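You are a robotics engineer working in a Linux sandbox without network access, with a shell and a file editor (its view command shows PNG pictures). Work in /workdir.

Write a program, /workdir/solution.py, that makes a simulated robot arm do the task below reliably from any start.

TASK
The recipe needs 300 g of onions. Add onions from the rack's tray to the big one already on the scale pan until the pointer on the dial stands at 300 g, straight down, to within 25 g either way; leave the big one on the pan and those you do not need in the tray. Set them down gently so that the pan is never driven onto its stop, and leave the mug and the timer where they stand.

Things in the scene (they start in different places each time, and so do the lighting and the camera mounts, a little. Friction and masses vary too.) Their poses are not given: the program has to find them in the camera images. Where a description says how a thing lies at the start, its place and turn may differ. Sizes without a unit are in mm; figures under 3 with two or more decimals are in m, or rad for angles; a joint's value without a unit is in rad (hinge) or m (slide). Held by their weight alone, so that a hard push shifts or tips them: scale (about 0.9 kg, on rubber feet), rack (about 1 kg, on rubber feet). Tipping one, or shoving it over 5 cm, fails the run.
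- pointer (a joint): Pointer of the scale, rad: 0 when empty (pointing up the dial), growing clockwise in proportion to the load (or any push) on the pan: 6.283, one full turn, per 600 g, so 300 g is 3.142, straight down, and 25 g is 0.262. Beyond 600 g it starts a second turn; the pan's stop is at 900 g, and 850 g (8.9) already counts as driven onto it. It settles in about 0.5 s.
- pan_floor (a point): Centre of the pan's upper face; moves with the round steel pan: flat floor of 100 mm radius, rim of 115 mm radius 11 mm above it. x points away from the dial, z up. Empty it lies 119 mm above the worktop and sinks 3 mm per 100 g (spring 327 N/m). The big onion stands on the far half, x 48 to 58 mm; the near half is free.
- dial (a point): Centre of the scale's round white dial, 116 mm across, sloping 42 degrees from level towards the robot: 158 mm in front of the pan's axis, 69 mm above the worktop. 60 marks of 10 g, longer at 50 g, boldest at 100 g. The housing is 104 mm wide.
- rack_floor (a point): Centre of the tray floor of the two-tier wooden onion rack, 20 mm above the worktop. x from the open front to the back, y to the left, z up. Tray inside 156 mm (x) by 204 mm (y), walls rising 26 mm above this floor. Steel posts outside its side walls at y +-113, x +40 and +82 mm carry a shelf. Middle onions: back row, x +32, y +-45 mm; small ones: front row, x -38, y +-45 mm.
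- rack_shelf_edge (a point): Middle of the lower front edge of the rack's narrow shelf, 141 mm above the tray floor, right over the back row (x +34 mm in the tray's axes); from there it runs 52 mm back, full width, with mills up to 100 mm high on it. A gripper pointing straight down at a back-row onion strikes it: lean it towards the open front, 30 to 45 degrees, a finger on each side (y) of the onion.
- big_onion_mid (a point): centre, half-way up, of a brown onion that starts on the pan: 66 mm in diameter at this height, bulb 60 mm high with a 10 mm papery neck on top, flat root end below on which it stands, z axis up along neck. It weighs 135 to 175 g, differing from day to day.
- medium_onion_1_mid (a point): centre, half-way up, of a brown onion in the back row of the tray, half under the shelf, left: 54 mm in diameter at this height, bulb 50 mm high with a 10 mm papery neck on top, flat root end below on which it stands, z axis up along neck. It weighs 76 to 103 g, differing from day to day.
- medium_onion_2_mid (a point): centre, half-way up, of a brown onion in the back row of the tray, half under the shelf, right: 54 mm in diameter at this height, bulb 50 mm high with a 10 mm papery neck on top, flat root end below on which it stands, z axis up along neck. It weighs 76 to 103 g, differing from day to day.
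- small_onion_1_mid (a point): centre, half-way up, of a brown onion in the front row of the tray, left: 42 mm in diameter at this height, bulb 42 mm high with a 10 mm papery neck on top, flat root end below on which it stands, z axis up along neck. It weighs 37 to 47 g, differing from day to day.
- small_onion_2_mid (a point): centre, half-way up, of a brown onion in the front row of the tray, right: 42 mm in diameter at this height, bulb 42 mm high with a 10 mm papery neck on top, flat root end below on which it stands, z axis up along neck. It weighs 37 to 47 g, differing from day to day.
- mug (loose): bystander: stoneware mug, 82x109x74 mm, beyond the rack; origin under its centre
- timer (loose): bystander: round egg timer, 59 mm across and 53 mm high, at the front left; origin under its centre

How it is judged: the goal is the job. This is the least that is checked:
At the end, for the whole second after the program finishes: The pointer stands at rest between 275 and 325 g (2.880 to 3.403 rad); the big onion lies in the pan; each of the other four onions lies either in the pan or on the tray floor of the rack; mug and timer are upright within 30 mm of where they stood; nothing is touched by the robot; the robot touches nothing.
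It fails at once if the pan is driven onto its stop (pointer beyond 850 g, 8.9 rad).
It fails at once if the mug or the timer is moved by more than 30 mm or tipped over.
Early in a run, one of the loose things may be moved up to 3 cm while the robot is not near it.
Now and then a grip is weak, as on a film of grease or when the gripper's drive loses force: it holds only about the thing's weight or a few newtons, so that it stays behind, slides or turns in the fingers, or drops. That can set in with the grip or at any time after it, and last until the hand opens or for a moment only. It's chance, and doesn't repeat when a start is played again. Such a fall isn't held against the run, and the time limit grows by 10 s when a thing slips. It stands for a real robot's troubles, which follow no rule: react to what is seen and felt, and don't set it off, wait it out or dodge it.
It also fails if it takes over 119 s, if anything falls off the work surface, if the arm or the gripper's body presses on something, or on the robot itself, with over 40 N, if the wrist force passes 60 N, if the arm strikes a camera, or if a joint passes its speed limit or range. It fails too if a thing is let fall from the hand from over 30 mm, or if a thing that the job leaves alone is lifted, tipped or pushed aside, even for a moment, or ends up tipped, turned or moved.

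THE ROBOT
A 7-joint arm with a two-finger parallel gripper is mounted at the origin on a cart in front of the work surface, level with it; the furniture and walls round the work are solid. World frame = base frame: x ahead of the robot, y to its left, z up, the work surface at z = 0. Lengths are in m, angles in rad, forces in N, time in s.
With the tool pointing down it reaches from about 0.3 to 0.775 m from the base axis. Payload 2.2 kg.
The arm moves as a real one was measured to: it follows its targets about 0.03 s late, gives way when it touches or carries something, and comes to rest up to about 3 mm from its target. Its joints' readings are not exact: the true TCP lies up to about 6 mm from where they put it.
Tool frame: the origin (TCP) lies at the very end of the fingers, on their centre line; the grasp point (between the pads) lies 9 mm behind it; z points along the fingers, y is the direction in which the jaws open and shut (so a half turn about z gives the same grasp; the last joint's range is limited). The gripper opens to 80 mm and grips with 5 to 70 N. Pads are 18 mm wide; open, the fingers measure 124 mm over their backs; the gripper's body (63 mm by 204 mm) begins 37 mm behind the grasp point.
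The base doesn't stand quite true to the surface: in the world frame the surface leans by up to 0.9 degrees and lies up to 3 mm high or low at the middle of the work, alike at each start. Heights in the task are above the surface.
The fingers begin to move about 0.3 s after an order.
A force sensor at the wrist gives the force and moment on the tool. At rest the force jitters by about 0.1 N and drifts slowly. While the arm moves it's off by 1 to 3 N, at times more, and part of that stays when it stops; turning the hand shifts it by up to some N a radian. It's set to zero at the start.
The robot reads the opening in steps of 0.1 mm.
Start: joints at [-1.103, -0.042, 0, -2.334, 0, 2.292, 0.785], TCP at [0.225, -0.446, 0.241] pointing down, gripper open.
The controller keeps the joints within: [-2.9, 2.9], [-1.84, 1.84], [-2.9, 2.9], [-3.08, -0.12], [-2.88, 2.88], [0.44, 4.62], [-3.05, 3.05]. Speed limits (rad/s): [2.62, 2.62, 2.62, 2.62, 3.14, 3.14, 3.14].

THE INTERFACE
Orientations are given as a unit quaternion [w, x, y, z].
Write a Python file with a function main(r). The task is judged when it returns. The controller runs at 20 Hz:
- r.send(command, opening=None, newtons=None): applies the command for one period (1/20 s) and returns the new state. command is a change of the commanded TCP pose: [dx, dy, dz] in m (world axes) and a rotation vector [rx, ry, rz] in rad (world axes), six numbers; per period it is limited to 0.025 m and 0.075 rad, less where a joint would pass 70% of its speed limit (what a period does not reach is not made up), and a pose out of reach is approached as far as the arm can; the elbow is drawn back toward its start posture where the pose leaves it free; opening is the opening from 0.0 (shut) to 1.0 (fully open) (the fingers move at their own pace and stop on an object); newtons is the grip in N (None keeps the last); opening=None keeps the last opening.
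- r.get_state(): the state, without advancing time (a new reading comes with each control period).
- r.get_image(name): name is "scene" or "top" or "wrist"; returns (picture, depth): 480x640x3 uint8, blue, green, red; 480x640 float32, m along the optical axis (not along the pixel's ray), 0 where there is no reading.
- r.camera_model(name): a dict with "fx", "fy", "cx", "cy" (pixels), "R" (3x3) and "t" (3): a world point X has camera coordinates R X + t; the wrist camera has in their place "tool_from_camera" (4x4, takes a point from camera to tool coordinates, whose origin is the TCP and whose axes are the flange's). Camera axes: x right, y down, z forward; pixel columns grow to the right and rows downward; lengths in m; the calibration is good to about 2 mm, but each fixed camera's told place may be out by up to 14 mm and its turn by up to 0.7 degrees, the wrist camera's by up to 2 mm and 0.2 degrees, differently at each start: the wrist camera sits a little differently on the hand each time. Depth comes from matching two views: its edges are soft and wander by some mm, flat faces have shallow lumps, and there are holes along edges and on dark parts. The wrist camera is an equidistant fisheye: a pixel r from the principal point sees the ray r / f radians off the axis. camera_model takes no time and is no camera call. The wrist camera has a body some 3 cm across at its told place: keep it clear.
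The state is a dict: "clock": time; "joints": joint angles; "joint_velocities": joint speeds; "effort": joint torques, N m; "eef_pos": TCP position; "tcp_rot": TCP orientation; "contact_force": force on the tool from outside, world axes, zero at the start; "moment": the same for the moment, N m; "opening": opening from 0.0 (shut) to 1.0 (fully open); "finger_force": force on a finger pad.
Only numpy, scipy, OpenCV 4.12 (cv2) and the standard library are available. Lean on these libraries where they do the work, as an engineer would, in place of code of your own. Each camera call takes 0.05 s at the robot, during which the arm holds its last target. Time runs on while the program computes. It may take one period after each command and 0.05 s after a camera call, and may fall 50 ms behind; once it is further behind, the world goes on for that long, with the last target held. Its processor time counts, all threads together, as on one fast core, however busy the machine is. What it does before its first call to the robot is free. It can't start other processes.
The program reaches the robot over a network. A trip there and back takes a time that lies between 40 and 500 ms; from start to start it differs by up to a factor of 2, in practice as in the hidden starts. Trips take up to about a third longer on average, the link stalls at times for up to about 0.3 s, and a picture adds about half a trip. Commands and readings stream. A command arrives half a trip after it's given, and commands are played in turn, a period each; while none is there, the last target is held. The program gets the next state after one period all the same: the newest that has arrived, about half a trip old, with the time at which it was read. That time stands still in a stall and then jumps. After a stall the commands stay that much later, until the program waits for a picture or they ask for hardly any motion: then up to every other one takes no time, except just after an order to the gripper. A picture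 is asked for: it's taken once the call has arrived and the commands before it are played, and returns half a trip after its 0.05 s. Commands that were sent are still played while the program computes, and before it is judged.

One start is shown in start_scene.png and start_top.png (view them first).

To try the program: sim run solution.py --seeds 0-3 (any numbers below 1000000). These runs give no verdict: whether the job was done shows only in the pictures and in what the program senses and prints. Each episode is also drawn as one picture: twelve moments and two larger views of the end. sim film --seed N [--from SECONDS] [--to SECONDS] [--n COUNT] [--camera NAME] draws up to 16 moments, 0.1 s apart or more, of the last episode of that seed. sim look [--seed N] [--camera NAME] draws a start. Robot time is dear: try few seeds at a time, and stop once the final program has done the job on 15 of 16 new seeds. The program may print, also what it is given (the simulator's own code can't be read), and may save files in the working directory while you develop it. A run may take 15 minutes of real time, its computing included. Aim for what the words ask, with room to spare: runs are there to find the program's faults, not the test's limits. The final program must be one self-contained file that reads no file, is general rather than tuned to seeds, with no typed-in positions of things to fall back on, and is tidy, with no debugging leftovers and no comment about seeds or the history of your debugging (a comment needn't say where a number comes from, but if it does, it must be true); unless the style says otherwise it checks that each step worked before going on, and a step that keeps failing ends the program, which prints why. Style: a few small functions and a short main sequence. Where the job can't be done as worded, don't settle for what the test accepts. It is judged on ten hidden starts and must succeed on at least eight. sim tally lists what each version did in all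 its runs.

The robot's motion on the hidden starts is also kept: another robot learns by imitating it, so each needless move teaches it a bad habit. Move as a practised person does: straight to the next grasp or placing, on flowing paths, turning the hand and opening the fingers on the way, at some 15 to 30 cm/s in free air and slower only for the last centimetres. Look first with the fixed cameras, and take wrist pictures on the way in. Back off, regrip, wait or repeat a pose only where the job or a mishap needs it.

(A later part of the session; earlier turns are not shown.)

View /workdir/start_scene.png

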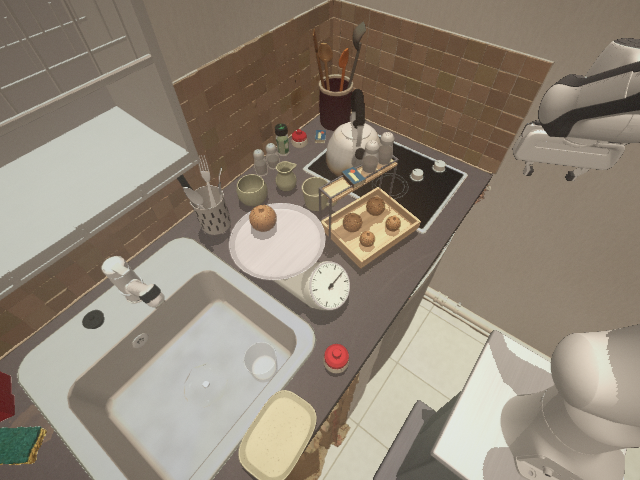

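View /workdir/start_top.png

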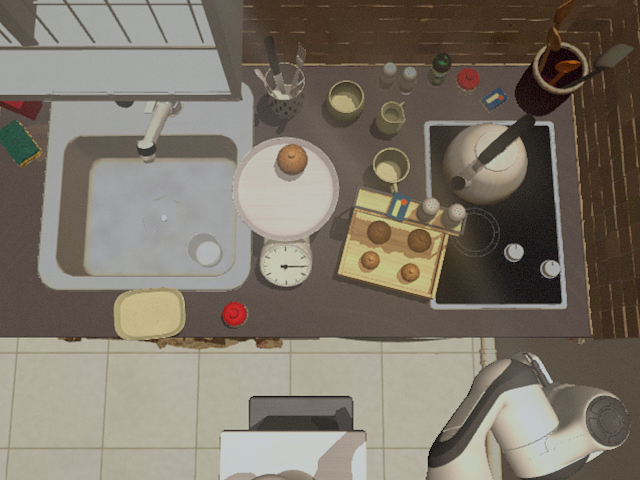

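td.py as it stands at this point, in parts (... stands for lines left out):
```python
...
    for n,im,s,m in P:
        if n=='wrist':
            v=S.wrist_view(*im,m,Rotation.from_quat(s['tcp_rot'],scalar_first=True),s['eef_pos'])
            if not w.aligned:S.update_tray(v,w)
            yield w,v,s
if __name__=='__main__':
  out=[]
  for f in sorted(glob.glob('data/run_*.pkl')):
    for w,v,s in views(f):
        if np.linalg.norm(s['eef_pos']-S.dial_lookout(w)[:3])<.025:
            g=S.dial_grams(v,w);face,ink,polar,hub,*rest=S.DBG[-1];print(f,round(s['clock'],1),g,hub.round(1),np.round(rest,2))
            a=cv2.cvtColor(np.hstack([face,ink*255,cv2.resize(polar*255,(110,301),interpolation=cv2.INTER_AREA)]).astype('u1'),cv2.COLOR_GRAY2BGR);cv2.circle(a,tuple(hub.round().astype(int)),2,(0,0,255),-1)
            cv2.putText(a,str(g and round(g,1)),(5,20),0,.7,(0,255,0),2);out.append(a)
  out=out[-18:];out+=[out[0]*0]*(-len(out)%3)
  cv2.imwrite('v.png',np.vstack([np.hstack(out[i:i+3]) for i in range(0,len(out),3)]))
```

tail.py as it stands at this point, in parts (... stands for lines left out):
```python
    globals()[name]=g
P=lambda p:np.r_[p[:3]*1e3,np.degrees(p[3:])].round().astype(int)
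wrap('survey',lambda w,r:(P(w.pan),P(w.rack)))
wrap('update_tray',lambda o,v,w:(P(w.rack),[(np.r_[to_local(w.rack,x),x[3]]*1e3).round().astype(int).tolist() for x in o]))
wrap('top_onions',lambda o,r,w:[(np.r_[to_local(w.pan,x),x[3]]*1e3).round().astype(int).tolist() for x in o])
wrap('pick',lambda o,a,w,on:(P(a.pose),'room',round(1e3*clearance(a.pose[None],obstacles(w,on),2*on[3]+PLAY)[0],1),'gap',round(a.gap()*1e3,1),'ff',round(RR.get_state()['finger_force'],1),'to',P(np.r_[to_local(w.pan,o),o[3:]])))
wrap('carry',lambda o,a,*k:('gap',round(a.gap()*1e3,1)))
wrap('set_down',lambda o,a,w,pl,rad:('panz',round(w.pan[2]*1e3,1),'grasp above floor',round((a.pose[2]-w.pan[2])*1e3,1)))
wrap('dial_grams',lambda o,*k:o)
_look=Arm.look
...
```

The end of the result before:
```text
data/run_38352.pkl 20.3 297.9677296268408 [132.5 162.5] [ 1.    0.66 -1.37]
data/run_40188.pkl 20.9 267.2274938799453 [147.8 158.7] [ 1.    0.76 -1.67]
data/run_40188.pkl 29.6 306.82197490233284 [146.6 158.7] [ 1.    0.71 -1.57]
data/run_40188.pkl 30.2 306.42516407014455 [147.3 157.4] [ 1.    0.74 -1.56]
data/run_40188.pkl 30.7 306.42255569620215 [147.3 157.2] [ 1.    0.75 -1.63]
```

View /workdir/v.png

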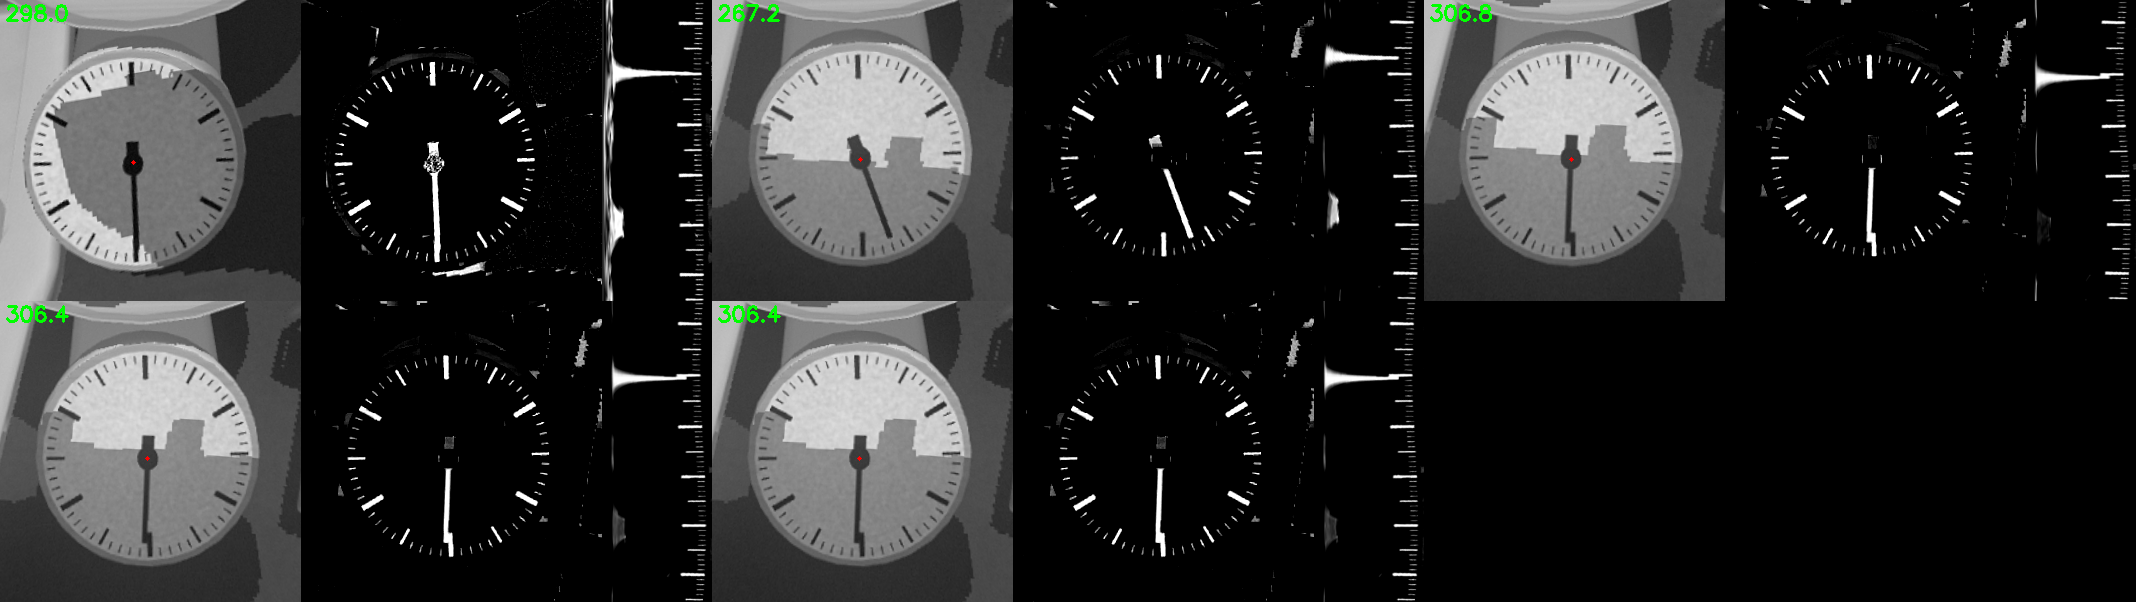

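```bash
cd /workdir; cat > solution.py <<'E'
"""Weigh out 300 g of onions.

The big onion, a small one and a middle one weigh 248 to 325 g together, and if that is too
little the other small one makes up the rest. So: add a small onion, add a middle one, read
the dial, and add the second small one only if it is needed.

A hand pose is [x, y, z, heading, lean, spin]: the grasp point, the direction in which the
fingers slant (0 is away from the base), their angle from the vertical, and the turn about
them. At spin 0 the wrist camera is under the hand, where it cannot meet the rack's shelf.
A frame is [x, y, z, yaw]. A ball, be it an onion or an obstacle, is [x, y, z, radius].
"""
from itertools import product
from types import SimpleNamespace

import cv2
import numpy as np
from scipy.optimize import least_squares
from scipy.spatial import cKDTree
from scipy.spatial.distance import cdist
from scipy.spatial.transform import Rotation

cv2.setNumThreads(1)

SMALL, MIDDLE, BIG = RADII = 0.021, 0.027, 0.033
HALF_HEIGHT = {SMALL: 0.021, MIDDLE: 0.025}
USUAL_GRAMS = {SMALL: 42, MIDDLE: 90, BIG: 155}
MIDDLE_FITS = 170, 235                          # g; on such a load the next onion is a middle one
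ENOUGH, TOO_MUCH = 277.5, 325                   # g; ENOUGH plus any small onion is not TOO_MUCH

TRAY_Z, TRAY_HALF, WALL_HEIGHT = 0.020, np.array([0.078, 0.102]), 0.026
PAN_Z, PAN_RADIUS, RIM_HEIGHT = 0.114, 0.115, 0.011             # PAN_Z is with the big onion on
DIAL, DIAL_SLOPE = np.array([-0.158, 0.0, 0.069 - PAN_Z]), np.radians(42)   # in the pan's frame
PAN_SPOTS = np.array([(-0.01, 0.06), (-0.02, -0.03), (-0.07, 0.02)])        # likewise

PERIOD, FULL_OPENING, TIP = 0.05, 0.080, 0.009
FAST, NEAR, SLOW = 0.28, 0.17, 0.06             # m/s
TURN_RATE, SWAY_RATE = 1.4, 0.28                # rad/s; sway is slant across the arm's plane
GRIP, KNOCK = 25.0, 15.0                        # N
PLAY, RELEASE = 0.015, 0.009                    # jaws wider than an onion, to take and to leave it
SHUT = 0.004                                    # jaws closer than this hold nothing
STEEP = np.radians(15)                          # the lean where nothing is overhead
HOVER = 0.075                                   # how far short of a grasp the last look is taken
MAX_TRIES = 8


class Failure(Exception):
    """The job cannot go on."""


class Mishap(Exception):
    """A step went wrong; look again and retry."""


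# ---------------------------------------------------------------- geometry

def to_world(frame, points):
    return Rotation.from_euler("z", frame[3]).apply(points) + frame[:3]


def to_local(frame, points):
    return Rotation.from_euler("z", -frame[3]).apply(points[..., :3] - frame[:3])


def distance(a, b):
    return np.linalg.norm(a[..., :3] - b[:3], axis=-1)


def attitude(pose):
    x, y, _, heading, lean, spin = np.transpose(pose)
    return Rotation.from_euler("ZYZ", np.stack([np.arctan2(y, x) + heading, np.pi - lean, spin], -1))


def shifted(pose, offset):
    return pose + np.r_[offset, 0, 0, 0]


def backed(pose, length):
    """The pose drawn back along the fingers."""
    return shifted(pose, attitude(pose).apply([0, 0, -length]))


def eased(pose, most_lean=STEEP):
    """The pose with its slant limited and brought into the arm's plane, the jaws lying as before.
    The hand travels so: leaning far while high up, the arm would come close to a singularity."""
    return np.r_[pose[:3], 0, min(pose[4], most_lean), pose[5] - pose[3]]


def in_tray(world, onion):
    return np.all(abs(to_local(world.rack, onion)) < [*TRAY_HALF, 0.07])


def in_pan(world, onion):
    x, y, z = to_local(world.pan, onion)
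    return np.hypot(x, y) < PAN_RADIUS and z > 0


# ---------------------------------------------------------------- motion

class Arm:
    """Streams smooth paths to the controller and keeps track of the commanded pose."""

    BLEND = np.hanning(10)[1:-1] / np.hanning(10).sum()     # a moving average that rounds corners
    FINGER_LEAD = 5                                         # periods; the fingers answer late

    def __init__(self, r):
        self.r = r
        state = r.get_state()
        self.pose = np.r_[state["eef_pos"] + [0, 0, TIP], 0, 0, state["joints"][6] + 0.75 * np.pi]

    def gap(self):
        return self.r.get_state()["opening"] * FULL_OPENING

    def step(self, pose, gap=None):
        old, new = attitude(self.pose), attitude(pose)
        shift = pose[:3] - self.pose[:3] + new.apply([0, 0, TIP]) - old.apply([0, 0, TIP])
        opening = None if gap is None else gap / FULL_OPENING
        self.pose = pose
        return self.r.send(np.r_[shift, (new * old.inv()).as_rotvec()], opening, GRIP)

    def hold(self, periods, gap=None):
        for _ in range(periods):
            self.step(self.pose, gap)

    def sample(self, legs):
        """One pose per period along (pose, speed) legs, corners not yet rounded."""
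        poses, times = [self.pose], [0.0]
        for pose, speed in legs:
            line = np.linspace(poses[-1], pose, 6)
            turns = attitude(line)
            angle = (turns[1:] * turns[:-1].inv()).magnitude().sum()
            sway = np.ptp(np.sin(line[:, 3]) * np.sin(line[:, 4]))
            times.append(times[-1] + max(distance(pose, poses[-1]) / speed, angle / TURN_RATE, sway / SWAY_RATE))
            poses.append(pose)
        clock = np.arange(PERIOD, times[-1] + len(self.BLEND) * PERIOD, PERIOD)
        return np.transpose([np.interp(clock, times, column) for column in np.transpose(poses)])

    def move(self, legs, gap=None, end_gap=None, min_gap=0.0):
        """Flow through the legs, setting the jaws to `gap` on the way and to `end_gap` on
        arrival. Brakes and raises Mishap on a knock, or if the jaws shut past `min_gap`."""
        samples, recent = self.sample(legs), [self.pose] * len(self.BLEND)
        force = self.r.get_state()["contact_force"]
        for i, pose in enumerate(samples):
            if end_gap is not None and len(samples) - i <= self.FINGER_LEAD:
                gap = end_gap
            recent = recent[1:] + [pose]
            knocked = np.linalg.norm(self.step(self.BLEND @ recent, gap)["contact_force"] - force) > KNOCK
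            if knocked or self.gap() < min_gap:
                for _ in self.BLEND:
                    recent = recent[1:] + [pose]
                    self.step(self.BLEND @ recent)
                raise Mishap("the hand met something" if knocked else "the onion slipped")

    def look(self):
        """Take a wrist picture, and take up the pose at which the arm has come to rest."""
        image, depth = self.r.get_image("wrist")
        state = self.r.get_state()
        turn = Rotation.from_quat(state["tcp_rot"], scalar_first=True)
        point = state["eef_pos"] - turn.apply([0, 0, TIP])
        heading, tilt, spin = turn.as_euler("ZYZ")
        self.pose = np.r_[point, heading - np.arctan2(point[1], point[0]), np.pi - tilt, spin]
        return wrist_view(image, depth, self.r.camera_model("wrist"), turn, state["eef_pos"])


# ---------------------------------------------------------------- pictures

def pixel_offsets(model):
    rows, cols = np.mgrid[:480, :640]
    return np.float32([(cols - model["cx"]) / model["fx"], (rows - model["cy"]) / model["fy"]])


def make_view(image, depth, x, y, axes, eye):
    """A picture with each pixel's ray and point in the world, given its ray (x, y, 1)."""
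    rays = cv2.transform(cv2.merge([x, y, np.ones_like(x)]), axes)
    points = rays * np.where(depth > 0, depth, np.nan)[..., None] + eye.astype(np.float32)
    hue, saturation, value = cv2.split(cv2.cvtColor(cv2.blur(image, (3, 3)), cv2.COLOR_BGR2HSV))
    brown = (hue > 6) & (hue < 35) & (saturation > 70) & (value > 25)       # onions and wood
    return SimpleNamespace(image=image, rays=rays, eye=eye, points=points, brown=brown,
                           deep_brown=brown & (saturation > 100) & (hue < 24))


def wrist_view(image, depth, model, turn, tcp):
    """The view through the wrist camera's fisheye lens."""
    mount = model["tool_from_camera"]
    axes, eye = turn.as_matrix() @ mount[:3, :3], tcp + turn.apply(mount[:3, 3])

    def project(points):
        x, y, z = np.moveaxis((points - eye) @ axes, -1, 0)
        scale = np.arctan2(np.hypot(x, y), z) / np.hypot(x, y)
        return np.float32([model["cx"] + model["fx"] * scale * x, model["cy"] + model["fy"] * scale * y])

    offsets = pixel_offsets(model)
    angle = cv2.magnitude(*offsets) + 1e-6
    view = make_view(image, depth, *(offsets * np.tan(angle) / angle), axes, eye)
    view.project = project
    return view


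def top_view(r):
    model = r.camera_model("top")
    return make_view(*r.get_image("top"), *pixel_offsets(model), model["R"].T, -model["R"].T @ model["t"])


def fit_worktop(view):
    """Coefficients of the worktop's plane z = a x + b y + c as this view sees it."""
    points = view.points[::4, ::4].reshape(-1, 3)
    points = points[(abs(points[:, 2]) < 0.04) & (np.hypot(points[:, 0], points[:, 1]) > 0.35)]
    basis, plane = np.c_[points[:, :2], np.ones(len(points))], [0, 0, np.median(points[:, 2])]
    for tolerance in (0.02, 0.01, 0.005, 0.003):
        near = abs(basis @ plane - points[:, 2]) < tolerance
        plane = np.linalg.lstsq(basis[near], points[near, 2], rcond=None)[0]
    return plane.astype(np.float32)


def level(view, plane):
    """Count the view's heights from the worktop."""
    view.points[..., 2] -= view.points[..., :2] @ plane[:2] + plane[2]
    return view


# ---------------------------------------------------------------- finding things

def find_pan(view):
    """The pan's frame: a disc at the pan's height, with the sloping dial in front of it."""
    cell, corner = 0.002, np.array([0.2, -0.6])
    height = view.points[..., 2]
    cells = ((view.points[abs(height - PAN_Z - 0.005) < 0.016][:, :2] - corner) / cell).astype(int)
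    grid = np.zeros((400, 600), np.float32)
    grid[tuple(cells[np.all((cells >= 0) & (cells < grid.shape), axis=1)].T)] = 1
    radius = np.hypot(*np.mgrid[-65:66, -65:66]) * cell
    disc = np.select([radius < PAN_RADIUS, radius < 0.13], [1, -1]) / np.sum(radius < PAN_RADIUS)
    _, score, _, best = cv2.minMaxLoc(cv2.filter2D(cv2.dilate(grid, np.ones((2, 2))), -1, disc))
    centre = corner + np.array(best[::-1]) * cell
    x, y, z = (view.points[(height > 0.03) & (height < 0.11) & ~view.deep_brown] - [*centre, PAN_Z]).T
    along = -np.hypot(x, y) - DIAL[0]
    dial = (x < -abs(y)) & (abs(along) < 0.035) & (abs(z - DIAL[2] - along * np.tan(DIAL_SLOPE)) < 0.008)
    if score < 0.5 or dial.sum() < 200:
        raise Failure("cannot find the scale")
    return np.r_[centre, PAN_Z, np.median(np.arctan2(-y[dial], -x[dial]))]


def find_rack(view):
    """The tray's frame, from the outline of a low patch of wood of its size."""
    height = view.points[..., 2]
    wood = (view.brown & (height > 0.008) & (height < 0.09)).astype(np.uint8)
    _, labels, stats, _ = cv2.connectedComponentsWithStats(cv2.morphologyEx(wood, cv2.MORPH_OPEN, np.ones((3, 3))))
    for label in 1 + np.argsort(-stats[1:, cv2.CC_STAT_AREA])[:4]:
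        centre, sides, degrees = cv2.minAreaRect(view.points[labels == label][:, :2].copy())
        depth, width = sorted(sides)
        if 0.21 < width < 0.25 and 0.11 < depth < 0.20:
            yaw = np.radians((degrees + 90 * (sides[0] > sides[1]) + 90) % 180 - 90)
            front_to_centre = TRAY_HALF[0] + width / 2 - TRAY_HALF[1]       # the shelf hides the back
            return np.r_[to_world(np.r_[centre, TRAY_Z, yaw], [front_to_centre - depth / 2, 0, 0]), yaw]
    raise Failure("cannot find the rack")


def refine_rack(view, rack, onions):
    """Fit the tray's floor and the tops of its walls to a wrist picture; None if they do not fit."""
    points = view.points[::3, ::3][view.brown[::3, ::3]].astype(float)
    local = to_local(rack, points)
    near = np.all(abs(local) < [0.13, 0.15, 0.045], axis=1)
    for onion in onions:
        near &= distance(points, onion) > onion[3] + 0.008
    inside = near & np.all(abs(local[:, :2]) < TRAY_HALF - 0.03, axis=1)
    if inside.sum() < 100:
        return None
    floor = np.median(points[inside, 2])
    tops = points[near & (abs(points[:, 2] - floor - WALL_HEIGHT) < 0.005)]
    if len(tops) < 100:
        return None

    def off_wall(guess):
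        return (abs(to_local(np.insert(guess, 2, 0), tops)[:, :2]) - TRAY_HALF - 0.004).max(axis=1)

    fit = least_squares(off_wall, rack[[0, 1, 3]], loss="soft_l1", f_scale=0.003)
    return np.insert(fit.x, 2, floor) if np.median(abs(fit.fun)) < 0.005 else None


def nearest_size(radius):
    return min(RADII, key=lambda known: abs(known - radius))


def wrist_onions(view):
    """Small and middle onions in a wrist picture: the inward normals of a skin meet at its centre."""
    points = view.points[::4, ::4].astype(float)
    normals = np.cross(np.gradient(points, axis=1), np.gradient(points, axis=0))
    area = np.linalg.norm(normals, axis=2) + 1e-12
    keep = view.brown[::4, ::4] & (area < 4e-5) & (distance(points, view.eye) < 0.36)
    points, normals, area = points[keep], normals[keep] / area[keep, None], area[keep]
    votes = points + normals * (SMALL + MIDDLE) / 2
    tree, seeds, onions = cKDTree(votes), votes[::6], []
    support = tree.query_ball_point(seeds, 0.006, return_length=True) * area[::6]
    while support.max(initial=0) > 4e-4:
        seed = seeds[support.argmax()]
        support[distance(seeds, seed) < 0.03] = 0
        members = tree.query_ball_point(seed, 0.011)
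        if len(members) < 40 or np.linalg.norm(normals[members].mean(axis=0)) > 0.95:      # too flat
            continue
        skin = points[members]
        free = least_squares(lambda ball: distance(skin, ball) - ball[3], np.r_[seed, SMALL], method="lm")
        radius = nearest_size(free.x[3])
        if radius != BIG and abs(radius - free.x[3]) < 0.004 and free.fun.std() < 0.0012:
            sized = least_squares(lambda centre: distance(skin, centre) - radius, free.x[:3], method="lm")
            onions.append(np.r_[sized.x, radius])
    return onions


def top_onions(r, world):
    """Onions outside the rack, on the pan or astray, as brown discs in a new top picture."""
    view = level(top_view(r), world.worktop)
    points = view.points + world.top_error.astype(np.float32)
    mask = view.deep_brown & (abs(points[..., 2] - 0.11) < 0.10)
    mask[mask] = np.any(abs(to_local(world.rack, points[mask])[:, :2]) > TRAY_HALF + 0.015, axis=1)
    mask = cv2.morphologyEx(mask.astype(np.uint8), cv2.MORPH_CLOSE, np.ones((3, 3)))
    inset, onions = cv2.distanceTransform(np.pad(mask[1:-1, 1:-1], 1), cv2.DIST_L2, 5), []
    while True:
        _, pixels, _, (col, row) = cv2.minMaxLoc(inset)
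        if pixels < 6:
            return onions
        cv2.circle(inset, (col, row), int(1.6 * pixels), 0, -1)
        top = np.nanmedian(points[row - 3:row + 4, col - 3:col + 4], axis=(0, 1))
        radius = nearest_size((pixels + 1.3) * distance(top, view.eye) / r.camera_model("top")["fx"])
        onion = np.r_[top + view.rays[row, col] * radius, radius]
        newcomer = onion[2] < 0.05 and radius != BIG and distance(world.clutter, top).min() > radius
        if in_pan(world, onion) or (newcomer and np.hypot(*onion[:2]) < 0.8):
            onions.append(onion)


def pan_height(view, world, spot):
    """Height of the pan's floor round a spot, from a wrist picture."""
    points = view.points[::2, ::2][~view.deep_brown[::2, ::2]]
    floor = ((np.linalg.norm(points[:, :2] - spot[:2], axis=1) < 0.06) & (abs(points[:, 2] - world.pan[2]) < 0.02)
             & (np.linalg.norm(points[:, :2] - world.pan[:2], axis=1) < 0.09))
    if floor.sum() < 200:
        raise Failure("cannot see the pan's floor under the onion")
    return np.median(points[floor, 2])


def dial_picture(view, world):
    """The dial's face seen square on, top up, at 0.5 mm a pixel; None if it is not in view."""
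    face = view.points[::3, ::3].reshape(-1, 3).astype(float)
    face = face[distance(face, to_world(world.pan, DIAL)) < 0.04]
    if len(face) < 300:
        return None
    centre, normal = face.mean(axis=0), np.linalg.eigh(np.cov(face.T))[1][:, 0]
    normal *= np.sign(normal[2])
    right = np.cross([0, 0, 1], normal) / np.hypot(*normal[:2])
    down, across = np.mgrid[-150:151, -150:151][..., None] * 0.0005
    cols, rows = view.project(centre + across * right + down * np.cross(right, normal))
    return cv2.remap(cv2.cvtColor(view.image, cv2.COLOR_BGR2GRAY).astype(np.float32), cols, rows, cv2.INTER_LINEAR)


def dial_grams(face):
    """The pointer's angle against the dial's twelve long marks, in grams; None if it is not clear."""
    paper = cv2.morphologyEx(face, cv2.MORPH_CLOSE, np.ones((11, 11)))
    ink = np.clip(2 - 2.5 * face / (paper + 1), 0, 1)       # thin dark lines, alike in light and shade
    rows, cols = np.mgrid[-150:151, -150:151]
    spots = -rows + 1j * cols                               # their angle is clockwise from the top
    central = abs(spots) < 50
    spots -= spots[central][cv2.GaussianBlur(face, (0, 0), 5)[central].argmin()]    # from the hub
    angle, radius = np.angle(spots), abs(spots)

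    inner = (radius > 25) & (radius < 76)
    counts, edges = np.histogram(angle[inner], 120, (-np.pi, np.pi), weights=ink[inner])
    rough = edges[counts.argmax():][:2].mean()
    turned = spots * np.exp(-1j * rough)
    beside = (turned.real > 0) & (abs(turned.imag) < 12)
    line, weight = turned[inner & beside], ink[inner & beside]
    marks = (radius > 84) & (radius < 96) & ~beside
    if weight.sum() < 100 or ink[marks].sum() < 200:
        return None
    slope = np.average((line - np.average(line, weights=weight)) ** 2, weights=weight)
    zero = np.average(np.exp(12j * angle[marks]), weights=ink[marks])
    if abs(zero) < 0.4:
        return None
    return (rough + np.angle(slope) / 2 - np.angle(zero) / 12) % (2 * np.pi) * 600 / (2 * np.pi)


def survey(r):
    """Place the scale, the rack and the things round them from the top camera."""
    view = top_view(r)
    worktop = fit_worktop(view)
    level(view, worktop)
    pan, rack = find_pan(view), find_rack(view)
    points = view.points[::5, ::5].reshape(-1, 3)
    points = points[abs(points[:, 2] - 0.11) < 0.09]
    clutter = (np.any(abs(to_local(rack, points)[:, :2]) > TRAY_HALF + 0.035, axis=1)
               & (np.linalg.norm(points[:, :2] - pan[:2], axis=1) > PAN_RADIUS + 0.01))
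    return SimpleNamespace(worktop=worktop, top_error=None, rack=rack, pan=pan, clutter=points[clutter], onions=[])


def measure_rack(view, world):
    """Correct the rack's place from a wrist picture, and return the onions seen. The first
    correction also tells by how much the top camera is out."""
    onions = wrist_onions(view)
    rack = refine_rack(view, world.rack, onions)
    if world.top_error is None:
        if rack is None:
            raise Failure("the wrist camera cannot find the tray")
        world.top_error = rack[:3] - world.rack[:3]
        world.pan[:3] += world.top_error
        world.clutter += world.top_error
    if rack is not None:
        world.rack = rack
    return onions


# ---------------------------------------------------------------- planning

def rail(corners, radius):
    """A chain of balls along a polyline."""
    pieces = [np.linspace(a, b, 2 + int(np.linalg.norm(np.subtract(b, a)) / 0.008))
              for a, b in zip(corners, corners[1:])]
    return np.insert(np.vstack(pieces), 3, radius, axis=1)


def rack_balls():
    """The tray's walls, the shelf with its railing, the posts, and what stands on the shelf."""
    def ring(x0, x1, y, z):
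        return rail([(x0, y, z), (x0, -y, z), (x1, -y, z), (x1, y, z), (x0, y, z)], 0.004)

    posts = [rail([(x, y, 0), (x, y, 0.15)], 0.004) for x in (0.040, 0.082) for y in (-0.113, 0.113)]
    mills = rail([(0.055, 0.03, 0.155), (0.055, -0.03, 0.17), (0.055, -0.03, 0.225),
                  (0.055, -0.08, 0.225), (0.055, -0.08, 0.17)], 0.02)
    return np.vstack([ring(-0.082, 0.082, 0.106, 0.022), ring(0.038, 0.082, 0.113, 0.145),
                      ring(0.038, 0.082, 0.113, 0.156), *posts, mills])


RACK_BALLS = rack_balls()
RIM_BALLS = rail([(0.112 * np.cos(a), 0.112 * np.sin(a), 0.008) for a in np.linspace(0, 2 * np.pi, 49)], 0.003)
GRASP_ANGLES = np.radians([*product(range(-15, 16, 3), (30, 34, 38, 43), range(-15, 21, 5)),
                           *product((-10, 0, 10), (8, 15), range(-30, 151, 10))])


def obstacles(world, but=None):
    """Everything the hand must miss, except the onion `but`."""
    balls = [np.c_[to_world(world.rack, RACK_BALLS[:, :3]), RACK_BALLS[:, 3]],
             np.c_[to_world(world.pan, RIM_BALLS[:, :3]), RIM_BALLS[:, 3]],
             np.insert(world.clutter, 3, 0.004, axis=1)]
    for onion in world.onions:
        if onion is not but:
            balls += [onion, np.r_[onion[:2], onion[2] + onion[3] + 0.004, 0.005]]      # bulb, neck
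    return np.vstack(balls)


def clearance(poses, balls, gap, held=0.0):
    """For each pose, the least distance from the balls to the hand and the onion it holds."""
    boxes = np.float32([[(-0.010, gap / 2, -0.010), (0.010, gap / 2 + 0.013, TIP)],       # finger tip
                        [(-0.010, gap / 2, -0.020), (0.010, gap / 2 + 0.018, -0.010)],    # finger
                        [(-0.011, gap / 2, -0.037), (0.011, gap / 2 + 0.022, -0.020)],    # its root
                        [(-0.023, 0.0, -0.125), (0.023, 0.103, -0.037)],                  # body
                        [(-0.045, 0.0, -0.250), (0.045, 0.090, -0.100)],                  # wrist
                        [(0.057, 0.0, -0.099), (0.088, 0.027, -0.067)]])                  # camera
    balls = np.float32(balls[cKDTree(poses[:, :3]).query(balls[:, :3])[0] < 0.22])
    offsets = balls[:, :3] - np.float32(poses[:, None, :3])
    x, y, z = np.moveaxis(offsets @ np.float32(attitude(poses).as_matrix()), 2, 0).copy()
    squares = [sum((v - np.clip(v, a, b)) ** 2 for v, a, b in zip((x, abs(y), z), low, high)) for low, high in boxes]
    room = np.sqrt(np.min(squares, axis=0))
    if held:
        room = np.minimum(room, np.sqrt(x * x + y * y + z * z) - held)
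    return (room - balls[:, 3]).min(axis=1, initial=1.0)


def workable(poses):
    """Those poses that keep the jaws about level, the sway small and the last joint in range."""
    heading, lean, spin = poses[:, 3:].T
    tilt, sway = np.sin(lean) * abs(np.sin([spin, heading]))
    return poses[(tilt < 0.19) & (sway < 0.27) & (heading - spin < 0.53)]


def plan_grasp(world, onion):
    """The best grasp of an onion, and its merit: clearance, less a charge for awkward angles."""
    poses = workable(np.c_[np.tile(onion[:3], (len(GRASP_ANGLES), 1)), GRASP_ANGLES])
    poses[:, :3] += attitude(poses).apply([0, 0, -0.004])
    room = clearance(poses, obstacles(world, onion), 2 * onion[3] + PLAY)
    heading, lean, spin = poses[:, 3:].T
    merit = (np.minimum(room, 0.011) - 0.025 * abs(heading) * np.sin(lean)
             - 0.025 * (lean - STEEP) ** 2 - 0.003 * abs(spin))
    merit[room < -0.002] = -np.inf
    return poses[merit.argmax()], merit.max()


def plan_placing(world, grasp, radius):
    """A pose on the pan with room for the hand, the onion standing as it was taken. Far spots
    are filled first, since the hand's body overhangs whatever lies on the near side."""
    filled = sum(in_pan(world, onion) for onion in world.onions)
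    wish = PAN_SPOTS[np.clip(filled - 1, 0, 2)]
    grid = product(np.linspace(-0.07, 0.0, 8), np.linspace(-0.07, 0.07, 15), np.radians([10, 0, -10, -25, -50, -80]))
    local = workable(np.array([(x, y, HALF_HEIGHT[radius] + 0.003, heading, *grasp[4:])
                               for x, y, heading in grid if np.hypot(x, y) < 0.098 - radius]))
    poses = np.c_[to_world(world.pan, local[:, :3]), local[:, 3:]]
    room = clearance(poses, obstacles(world), 2 * radius + RELEASE, radius)
    merit = (np.minimum(room, 0.011) - abs(local[:, :2] - wish) @ [0.2, 0.1]
             - (0.005 + 0.04 * np.sin(grasp[4]) ** 2) * abs(local[:, 3]))
    merit[room < 0.004] -= 0.05
    if room[merit.argmax()] < -0.004:
        raise Failure("there is no room on the pan")
    return poses[merit.argmax()]


def route(balls, start, goal, gap, held=0.0):
    """Legs from start to goal: straight if that is clear, else by the shortest clear bend
    towards the robot or upwards. Less room is asked for close to the two ends."""
    ends = np.array([start, eased(goal)])
    paths = [ends]
    for share, inward, rise in product((0.25, 0.5, 0.75), (0.0, 0.03, 0.06, 0.10), (0.0, 0.04)):
        via = ends[0] + share * (ends[1] - ends[0])
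        via[:2] *= 1 - inward / np.hypot(*via[:2])
        via[2] = ends[:, 2].max() + rise
        paths.append(np.insert(ends, 1, via, axis=0))
    paths.sort(key=lambda path: np.linalg.norm(np.diff(path[:, :3], axis=0), axis=1).sum())
    end_room, best, least_lack = clearance(ends, balls, gap, held), None, 0.02
    for path in paths:
        poses = np.vstack([np.linspace(a, b, 12) for a, b in zip(path, path[1:])])
        wanted = (end_room + 0.1 * cdist(poses[:, :3], ends[:, :3])).min(axis=1).clip(max=0.025)
        lack = (wanted - clearance(poses, balls, gap, held)).max()
        if lack < least_lack:
            best, least_lack = path, lack
        if lack < 0.003:
            break
    if best is None:
        raise Failure("there is no clear way for the hand")
    return [(pose, FAST) for pose in [*best[1:], goal]]


def tray_lookout(world):
    """On the way in to the front right of the tray; the wrist camera sees all of it from here."""
    return backed(np.r_[to_world(world.rack, [-0.038, -0.045, SMALL]), 0, STEEP, 0], 0.11)


def dial_lookout(world):
    return np.r_[to_world(world.pan, [-0.125, -0.01, 0.10]), 0, STEEP, 0]


def strays(world):
    return [onion for onion in world.onions if not in_pan(world, onion) and not in_tray(world, onion)]


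def next_onion(world, grams):
    """A stray onion if there is one, else one of the size that the load calls for; of several,
    the one with most room round it, the side away from the scale being preferred."""
    size = MIDDLE if MIDDLE_FITS[0] < grams < MIDDLE_FITS[1] else SMALL
    for choice in strays(world), [onion for onion in world.onions if in_tray(world, onion) and onion[3] == size]:
        merits = [plan_grasp(world, onion)[1] - 0.04 * to_local(world.rack, onion)[1] for onion in choice]
        if max(merits, default=-np.inf) > -np.inf:
            return choice[np.argmax(merits)]
    raise Mishap("no onion of the size needed can be reached")


# ---------------------------------------------------------------- steps

def go(arm, world, goal, gap=None):
    """Take the empty hand to a pose, first drawing it back from whatever it is close to."""
    balls = obstacles(world)
    cramped = clearance(arm.pose[None], balls, arm.gap(), SMALL)[0] < 0.01
    free = eased(backed(arm.pose, 0.055) if cramped else arm.pose)
    arm.move([(free, NEAR)] + route(balls, free, goal, gap or arm.gap()), gap)


def list_tray(arm, world):
    world.onions = [onion for onion in measure_rack(arm.look(), world) if in_tray(world, onion)]


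def sight(arm, world, onion):
    """Go to just short of an onion, unless the hand is there, and measure it and its
    neighbours anew. Returns the grasp."""
    for _ in range(3):
        grasp, merit = plan_grasp(world, onion)
        if merit == -np.inf:
            raise Mishap("the fingers cannot get round the onion")
        hover = eased(backed(grasp, HOVER), np.inf)
        if distance(hover, arm.pose) < 0.06 and abs(hover - arm.pose)[3:].max() < 0.55:
            return grasp
        go(arm, world, hover, 2 * onion[3] + PLAY)
        seen = measure_rack(arm.look(), world)
        if not any(distance(new, onion) < 0.036 for new in seen):
            raise Mishap("the onion is not where it was")
        for new in sorted(seen, key=lambda new: -distance(new, onion)):
            known = min(world.onions, key=lambda old: distance(old, new))
            if distance(known, new) < 0.036:
                known[:] = new
            elif in_tray(world, new):
                world.onions.append(new)
    raise Mishap("the onion keeps moving")


def pick(arm, world, onion, grasp):
    """Close on an onion. While the fingers shut, the top camera shows where the pan has room;
    returns the placing."""
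    arm.move([(backed(grasp, 0.04), NEAR), (backed(grasp, 0.015), NEAR), (grasp, SLOW)],
             gap=2 * onion[3] + PLAY, end_gap=0.0)
    arm.hold(3)
    others = [old for old in world.onions if in_tray(world, old)] + top_onions(arm.r, world)
    world.onions = [other for other in others if distance(other, onion) > 0.03]
    placing = plan_placing(world, grasp, onion[3])
    for _ in range(20):
        if arm.r.get_state()["finger_force"] > GRIP / 2 or arm.gap() < onion[3]:
            break
        arm.hold(1)
    if not 1.5 * onion[3] < arm.gap() < 2 * onion[3] + 0.012:
        raise Mishap("the fingers missed the onion")
    return placing


def carry(arm, world, placing, radius):
    """Draw the onion out along the fingers and bring it over its spot, just clear of the rim.
    One that has slid but still hangs in the fingers is carried on higher."""
    for height, min_gap in (RIM_HEIGHT + 0.024, 1.5 * radius), (RIM_HEIGHT + 0.05, SHUT):
        above = shifted(placing, [0, 0, height])
        rise = max(above[2] - arm.pose[2], 0)
        free = eased(backed(arm.pose, min(HOVER, rise)))
        out = backed(free, (above[2] - free[2]) / np.cos(free[4]))
        legs = [(backed(arm.pose, min(0.03, rise)), NEAR), (free, FAST), (out, FAST)]
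        try:
            arm.move(legs + route(obstacles(world), out, above, 2 * radius, radius), min_gap=min_gap)
            return
        except Mishap:
            arm.look()
            if arm.gap() < SHUT:
                raise
    raise Failure("cannot bring the onion to the pan")


def set_down(arm, world, placing, radius):
    """Measure the gap between the held onion and the pan's floor, close it, and let go."""
    view = arm.look()
    if arm.gap() < SHUT:
        raise Mishap("the onion slipped")
    held = [onion[:3] for onion in wrist_onions(view) if distance(onion, arm.pose) < radius + 0.015]
    centre = held[0] if held else backed(arm.pose, -0.004)[:3]
    world.pan[2] = pan_height(view, world, placing)
    rest = np.r_[placing[:2], world.pan[2] + HALF_HEIGHT[radius] - 0.001]
    down = np.r_[arm.pose[:3] + rest - centre, placing[3:]]
    over = np.r_[down[:2], arm.pose[2], down[3:]]
    arm.move([(over, NEAR), (shifted(down, [0, 0, 0.01]), 2 * SLOW), (down, SLOW)],
             end_gap=2 * radius + RELEASE, min_gap=SHUT)
    arm.hold(4)
    world.onions.append(np.r_[rest, radius])


def weigh(arm, world):
    """Draw back to where the wrist camera faces the dial, and read it."""
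    go(arm, world, dial_lookout(world))
    for _ in range(3):
        face = dial_picture(arm.look(), world)
        grams = None if face is None else dial_grams(face)
        if grams is not None:
            print(f"the dial shows {grams:.1f} g")
            return grams
    raise Failure("cannot read the dial")


def recover(arm, world):
    """Withdraw the hand and find all the onions anew. Returns how many are off the pan."""
    if arm.gap() > SHUT:
        arm.hold(10, min(arm.gap() + RELEASE, FULL_OPENING))
    arm.look()
    go(arm, world, tray_lookout(world), 2 * SMALL + PLAY)
    list_tray(arm, world)
    world.onions += top_onions(arm.r, world)
    return sum(not in_pan(world, onion) for onion in world.onions)


def add_onion(arm, world, grams):
    """Move one onion to the pan; returns its usual weight."""
    onion = next_onion(world, grams)
    placing = pick(arm, world, onion, sight(arm, world, onion))
    carry(arm, world, placing, onion[3])
    set_down(arm, world, placing, onion[3])
    return USUAL_GRAMS[onion[3]]


def weigh_out(r):
    world, arm = survey(r), Arm(r)
    arm.move([(tray_lookout(world), FAST)], gap=2 * SMALL + PLAY)
    list_tray(arm, world)
    grams, off_pan = USUAL_GRAMS[BIG], 4
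    for _ in range(MAX_TRIES):
        try:
            grams, off_pan = grams + add_onion(arm, world, grams), off_pan - 1
            must_weigh = grams > MIDDLE_FITS[1]
        except Mishap as mishap:
            print(f"{mishap}; looking again")
            found = recover(arm, world)
            must_weigh, off_pan = found < off_pan, found        # it may have dropped into the pan
        if must_weigh:
            grams = weigh(arm, world)
            if grams > TOO_MUCH:
                raise Failure("the pan holds too much")
            if grams >= ENOUGH:
                if strays(world):
                    raise Failure("an onion lies on the worktop where the hand cannot get it")
                return
    raise Failure("too many mishaps")


def main(r):
    try:
        weigh_out(r)
        print("done")
    except (Failure, Mishap) as reason:
        print(f"stopped: {reason}")
E
sed -i "s/'update_tray'/'measure_rack'/; s/lambda o,a,w,on:(P(a.pose)/lambda o,a,w,on,g:(P(a.pose)/; s/round(1e3\*clearance(a.pose\[None\],obstacles(w,on),2\*on\[3\]+PLAY)\[0\],1)/int(1e3*clearance(a.pose[None],obstacles(w,on),2*on[3]+PLAY)[0])/; s/round(w.pan\[2\]\*1e3,1)/int(w.pan[2]*1e3)/; s/round((a.pose\[2\]-w.pan\[2\])\*1e3,1)/float(round((a.pose[2]-w.pan[2])*1e3,1))/; /^wrap('dial_grams'/d" tail.py
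python3 - <<'E'
s=open('td.py').read()
s=s.replace("if not w.aligned:S.update_tray(v,w)","if w.top_error is None:S.measure_rack(v,w)")
a=s.index("            g=S.dial_grams");b=s.index("            cv2.putText")
s=s[:a]+"            face=S.dial_picture(v,w);g=S.dial_grams(face);print(f,round(s['clock'],1),g);a=cv2.cvtColor(face.astype('u1'),cv2.COLOR_GRAY2BGR)\n"+s[b:]
s=s.replace("out[-18:];out+=[out[0]*0]*(-len(out)%3)","out[-30:];out+=[out[0]*0]*(-len(out)%6)").replace("out[i:i+3]) for i in range(0,len(out),3)","out[i:i+6]) for i in range(0,len(out),6)")
s=s.replace("        if np.linalg.norm(s['eef","        if len(sys.argv)>1:print(round(s['clock'],1),[(np.r_[S.to_local(w.rack,x),x[3]]*1e3).round().astype(int).tolist() for x in S.wrist_onions(v)])\n        if np.linalg.norm(s['eef")
open('td.py','w').write(s)
E
python3 td.py v; cat solution.py tail.py > dev.py; sim run dev.py --seeds 2-5
```

```text
3.7 [[38, 40, 23, 27], [38, -45, 25, 27], [-35, -47, 22, 21], [-42, 41, 20, 21]]
8.5 [[108, 340, 147, 21]]
12.6 [[39, 42, 26, 27], [40, -43, 28, 27], [-40, 42, 23, 21]]
17.8 [[109, 261, 145, 27], [106, 338, 111, 21]]
20.3 [[111, 257, 110, 27], [39, 43, 23, 27], [-41, 44, 19, 21], [106, 338, 105, 21]]
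data/run_38352.pkl 20.3 299.55009811075894
4.1 [[30, -46, 26, 27], [-30, -44, 22, 21], [-33, 42, 21, 21], [32, 47, 24, 27]]
9.5 [[3, 310, 148, 21]]
13.5 [[32, -46, 29, 27], [34, 47, 27, 27], [-31, 42, 23, 21]]
18.2 [[28, 234, 146, 27], [6, 313, 115, 21], [35, 50, 28, 27]]
20.9 [[30, 234, 109, 27], [35, 49, 21, 27], [-30, 45, 17, 21]]
data/run_40188.pkl 20.9 268.96927846985454
22.6 [[32, 49, 24, 27], [-33, 45, 21, 21]]
26.9 [[-33, 250, 149, 21], [33, 46, 24, 27], [5, 309, 108, 21]]
29.6 [[29, 234, 110, 27], [33, 49, 23, 27], [-34, 250, 106, 21]]
data/run_40188.pkl 29.6 304.6810662387245
30.2 [[28, 233, 111, 27], [33, 49, 24, 27], [-34, 249, 107, 21]]
data/run_40188.pkl 30.2 305.426605350015
30.7 [[28, 233, 111, 27], [33, 48, 25, 27], [-34, 249, 108, 21]]
data/run_40188.pkl 30.7 305.4816712203919
seed 2: ran (20.07 s, 0.23 s of it while the program computed)
  peaks (forces smoothed over 0.04 s; joint_speed as a share of its limit): {'wrist_N': 3.08, 'joint_speed': 0.67}
  printed:
     0.00- 0.29 survey dF=0.0 (array([686,  36, 114,  -5]), array([ 568, -198,   20,  -31]))
     3.76- 3.76 measure_rack dF=0.0 (array([ 557, -203,   28,  -32]), [[39, -43, 25, 27], [-38, 45, 21, 21], [-38, -42, 21, 21], [33, 46, 25, 27]])
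     5.08- 5.62 top_onions dF=0.0 [[51, 6, 24, 33]]
     3.82- 5.67 pick dF=1.5 (array([ 501, -218,   54,    0,   15,    0]), 'room', 15, 'gap', 40.3, 'ff', 25.0, 'to', array([-10,  60,  24,   0,  15,   0]))
     5.67- 7.88 carry dF=3.5 ('gap', 40.3)
     7.88- 9.22 set_down dF=1.8 ('panz', 117, 'grasp above floor', 23.6)
    11.99-11.99 measure_rack dF=0.0 (array([ 560, -201,   32,  -32]), [[39, -44, 25, 27], [32, 46, 24, 27], [-40, 45, 20, 21]])
    13.13-13.61 top_onions dF=0.0 [[51, 4, 28, 33], [-15, 60, 21, 21]]
    12.03-13.61 pick dF=1.8 (array([ 568, -258,   61,    0,   34,   15]), 'room', 6, 'gap', 52.2, 'ff', 25.0, 'to', array([-20, -30,  28,   0,  34,  15]))
    13.61-15.81 carry dF=4.1 ('gap', 52.2)
    15.81-17.14 set_down dF=1.7 ('panz', 122, 'grasp above floor', 29.3)
    the dial shows 301.4 g
    done
    q7min -2.33 q3max 0.23 id 35377
seed 3: ran (19.92 s, 0.28 s of it while the program computed)
  peaks (forces smoothed over 0.04 s; joint_speed as a share of its limit): {'wrist_N': 5.6, 'joint_speed': 0.69}
  printed:
     0.00- 0.25 survey dF=0.0 (array([666, -22, 114,   0]), array([ 495, -239,   20,  -28]))
     3.70- 3.76 measure_rack dF=0.0 (array([ 492, -227,   30,  -29]), [[32, 46, 24, 27], [-31, -45, 22, 21], [31, -43, 25, 27], [-43, 48, 20, 21]])
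     5.06- 5.46 top_onions dF=0.0 [[54, -14, 25, 33]]
     3.81- 5.53 pick dF=2.0 (array([ 442, -251,   56,    0,    8,    0]), 'room', 11, 'gap', 40.3, 'ff', 25.0, 'to', array([-10,  60,  24,   0,   8,   0]))
     5.53- 7.72 carry dF=4.2 ('gap', 40.7)
     7.72- 9.10 set_down dF=1.5 ('panz', 119, 'grasp above floor', 25.6)
    11.76-11.76 measure_rack dF=0.0 (array([ 496, -225,   32,  -28]), [[31, -44, 25, 27], [32, 45, 24, 27], [-43, 48, 21, 21]])
    12.93-13.29 top_onions dF=0.0 [[53, -14, 30, 33], [-17, 63, 24, 21]]
    11.76-13.36 pick dF=3.0 (array([ 500, -278,   61,    0,   30,    5]), 'room', 8, 'gap', 52.4, 'ff', 25.0, 'to', array([-20, -20,  28,   0,  30,   5]))
    13.36-15.59 carry dF=6.0 ('gap', 52.4)
    15.59-17.07 set_down dF=2.1 ('panz', 122, 'grasp above floor', 30.3)
    the dial shows 288.5 g
    done
    q7min -2.40 q3max 0.23 id 55254
seed 4: ran (20.37 s, 0.23 s of it while the program computed)
  peaks (forces smoothed over 0.04 s; joint_speed as a share of its limit): {'wrist_N': 3.15, 'joint_speed': 0.71}
  printed:
     0.00- 0.29 survey dF=0.0 (array([704,  38, 114,  -5]), array([ 550, -193,   20,  -28]))
     3.80- 3.80 measure_rack dF=0.0 (array([ 561, -198,   27,  -28]), [[40, -41, 26, 27], [-36, -45, 22, 21], [-34, 48, 21, 21], [33, 48, 25, 27]])
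     5.18- 5.76 top_onions dF=0.0 [[58, 0, 24, 33]]
     3.88- 5.82 pick dF=2.1 (array([ 508, -220,   53,    0,   15,    0]), 'room', 13, 'gap', 40.5, 'ff', 25.0, 'to', array([-10,  60,  24,   0,  15,   0]))
     5.82- 8.05 carry dF=2.8 ('gap', 40.2)
     8.05- 9.39 set_down dF=1.9 ('panz', 116, 'grasp above floor', 28.3)
    12.15-12.20 measure_rack dF=0.0 (array([ 565, -195,   30,  -28]), [[39, -42, 25, 27], [32, 47, 24, 27], [-35, 47, 20, 21]])
    13.33-13.76 top_onions dF=0.0 [[55, 0, 27, 33], [-10, 57, 24, 21]]
    12.20-13.76 pick dF=3.0 (array([ 578, -250,   58,   -3,   34,   10]), 'room', 6, 'gap', 52.4, 'ff', 25.0, 'to', array([-20, -30,  28,   0,  34,  10]))
    13.76-16.14 carry dF=3.3 ('gap', 52.4)
    16.14-17.51 set_down dF=1.8 ('panz', 118, 'grasp above floor', 29.5)
    the dial shows 289.4 g
    done
    q7min -2.33 q3max 0.20 id 17006
seed 5: ran (20.46 s, 0.3 s of it while the program computed)
  peaks (forces smoothed over 0.04 s; joint_speed as a share of its limit): {'wrist_N': 2.88, 'joint_speed': 0.68}
  printed:
     0.00- 0.43 survey dF=0.0 (array([704,  36, 114,  -1]), array([ 502, -199,   20,  -30]))
     3.95- 3.95 measure_rack dF=0.0 (array([ 502, -198,   26,  -32]), [[33, -45, 25, 27], [-36, 44, 21, 21], [-34, -42, 22, 21], [33, 49, 24, 27]])
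     5.36- 5.69 top_onions dF=0.0 [[48, 20, 24, 33]]
     4.03- 5.69 pick dF=2.0 (array([ 450, -216,   52,    0,   15,    0]), 'room', 14, 'gap', 40.5, 'ff', 25.0, 'to', array([-10,  60,  24, -10,  15,   0]))
     5.74- 8.26 carry dF=3.9 ('gap', 40.5)
     8.26- 9.69 set_down dF=2.2 ('panz', 116, 'grasp above floor', 23.6)
    12.49-12.49 measure_rack dF=0.0 (array([ 506, -198,   29,  -32]), [[33, -45, 25, 27], [33, 49, 24, 27], [-36, 43, 21, 21]])
    13.70-14.02 top_onions dF=0.0 [[50, 18, 27, 33], [-14, 58, 22, 21]]
    12.54-14.02 pick dF=2.2 (array([ 508, -252,   58,    0,   30,   10]), 'room', 6, 'gap', 52.2, 'ff', 25.0, 'to', array([-20, -30,  28,   0,  30,  10]))
    14.07-16.48 carry dF=3.8 ('gap', 52.4)
    16.48-17.75 set_down dF=1.7 ('panz', 119, 'grasp above floor', 30.1)
    the dial shows 289.7 g
    done
    q7min -2.36 q3max 0.19 id 35561
seed 2 drawn, picture: /workdir/pics/film_21_2.png
seed 3 drawn, picture: /workdir/pics/film_21_3.png
seed 4 drawn, picture: /workdir/pics/film_21_4.png
seed 5 drawn, picture: /workdir/pics/film_21_5.png
4 run
```

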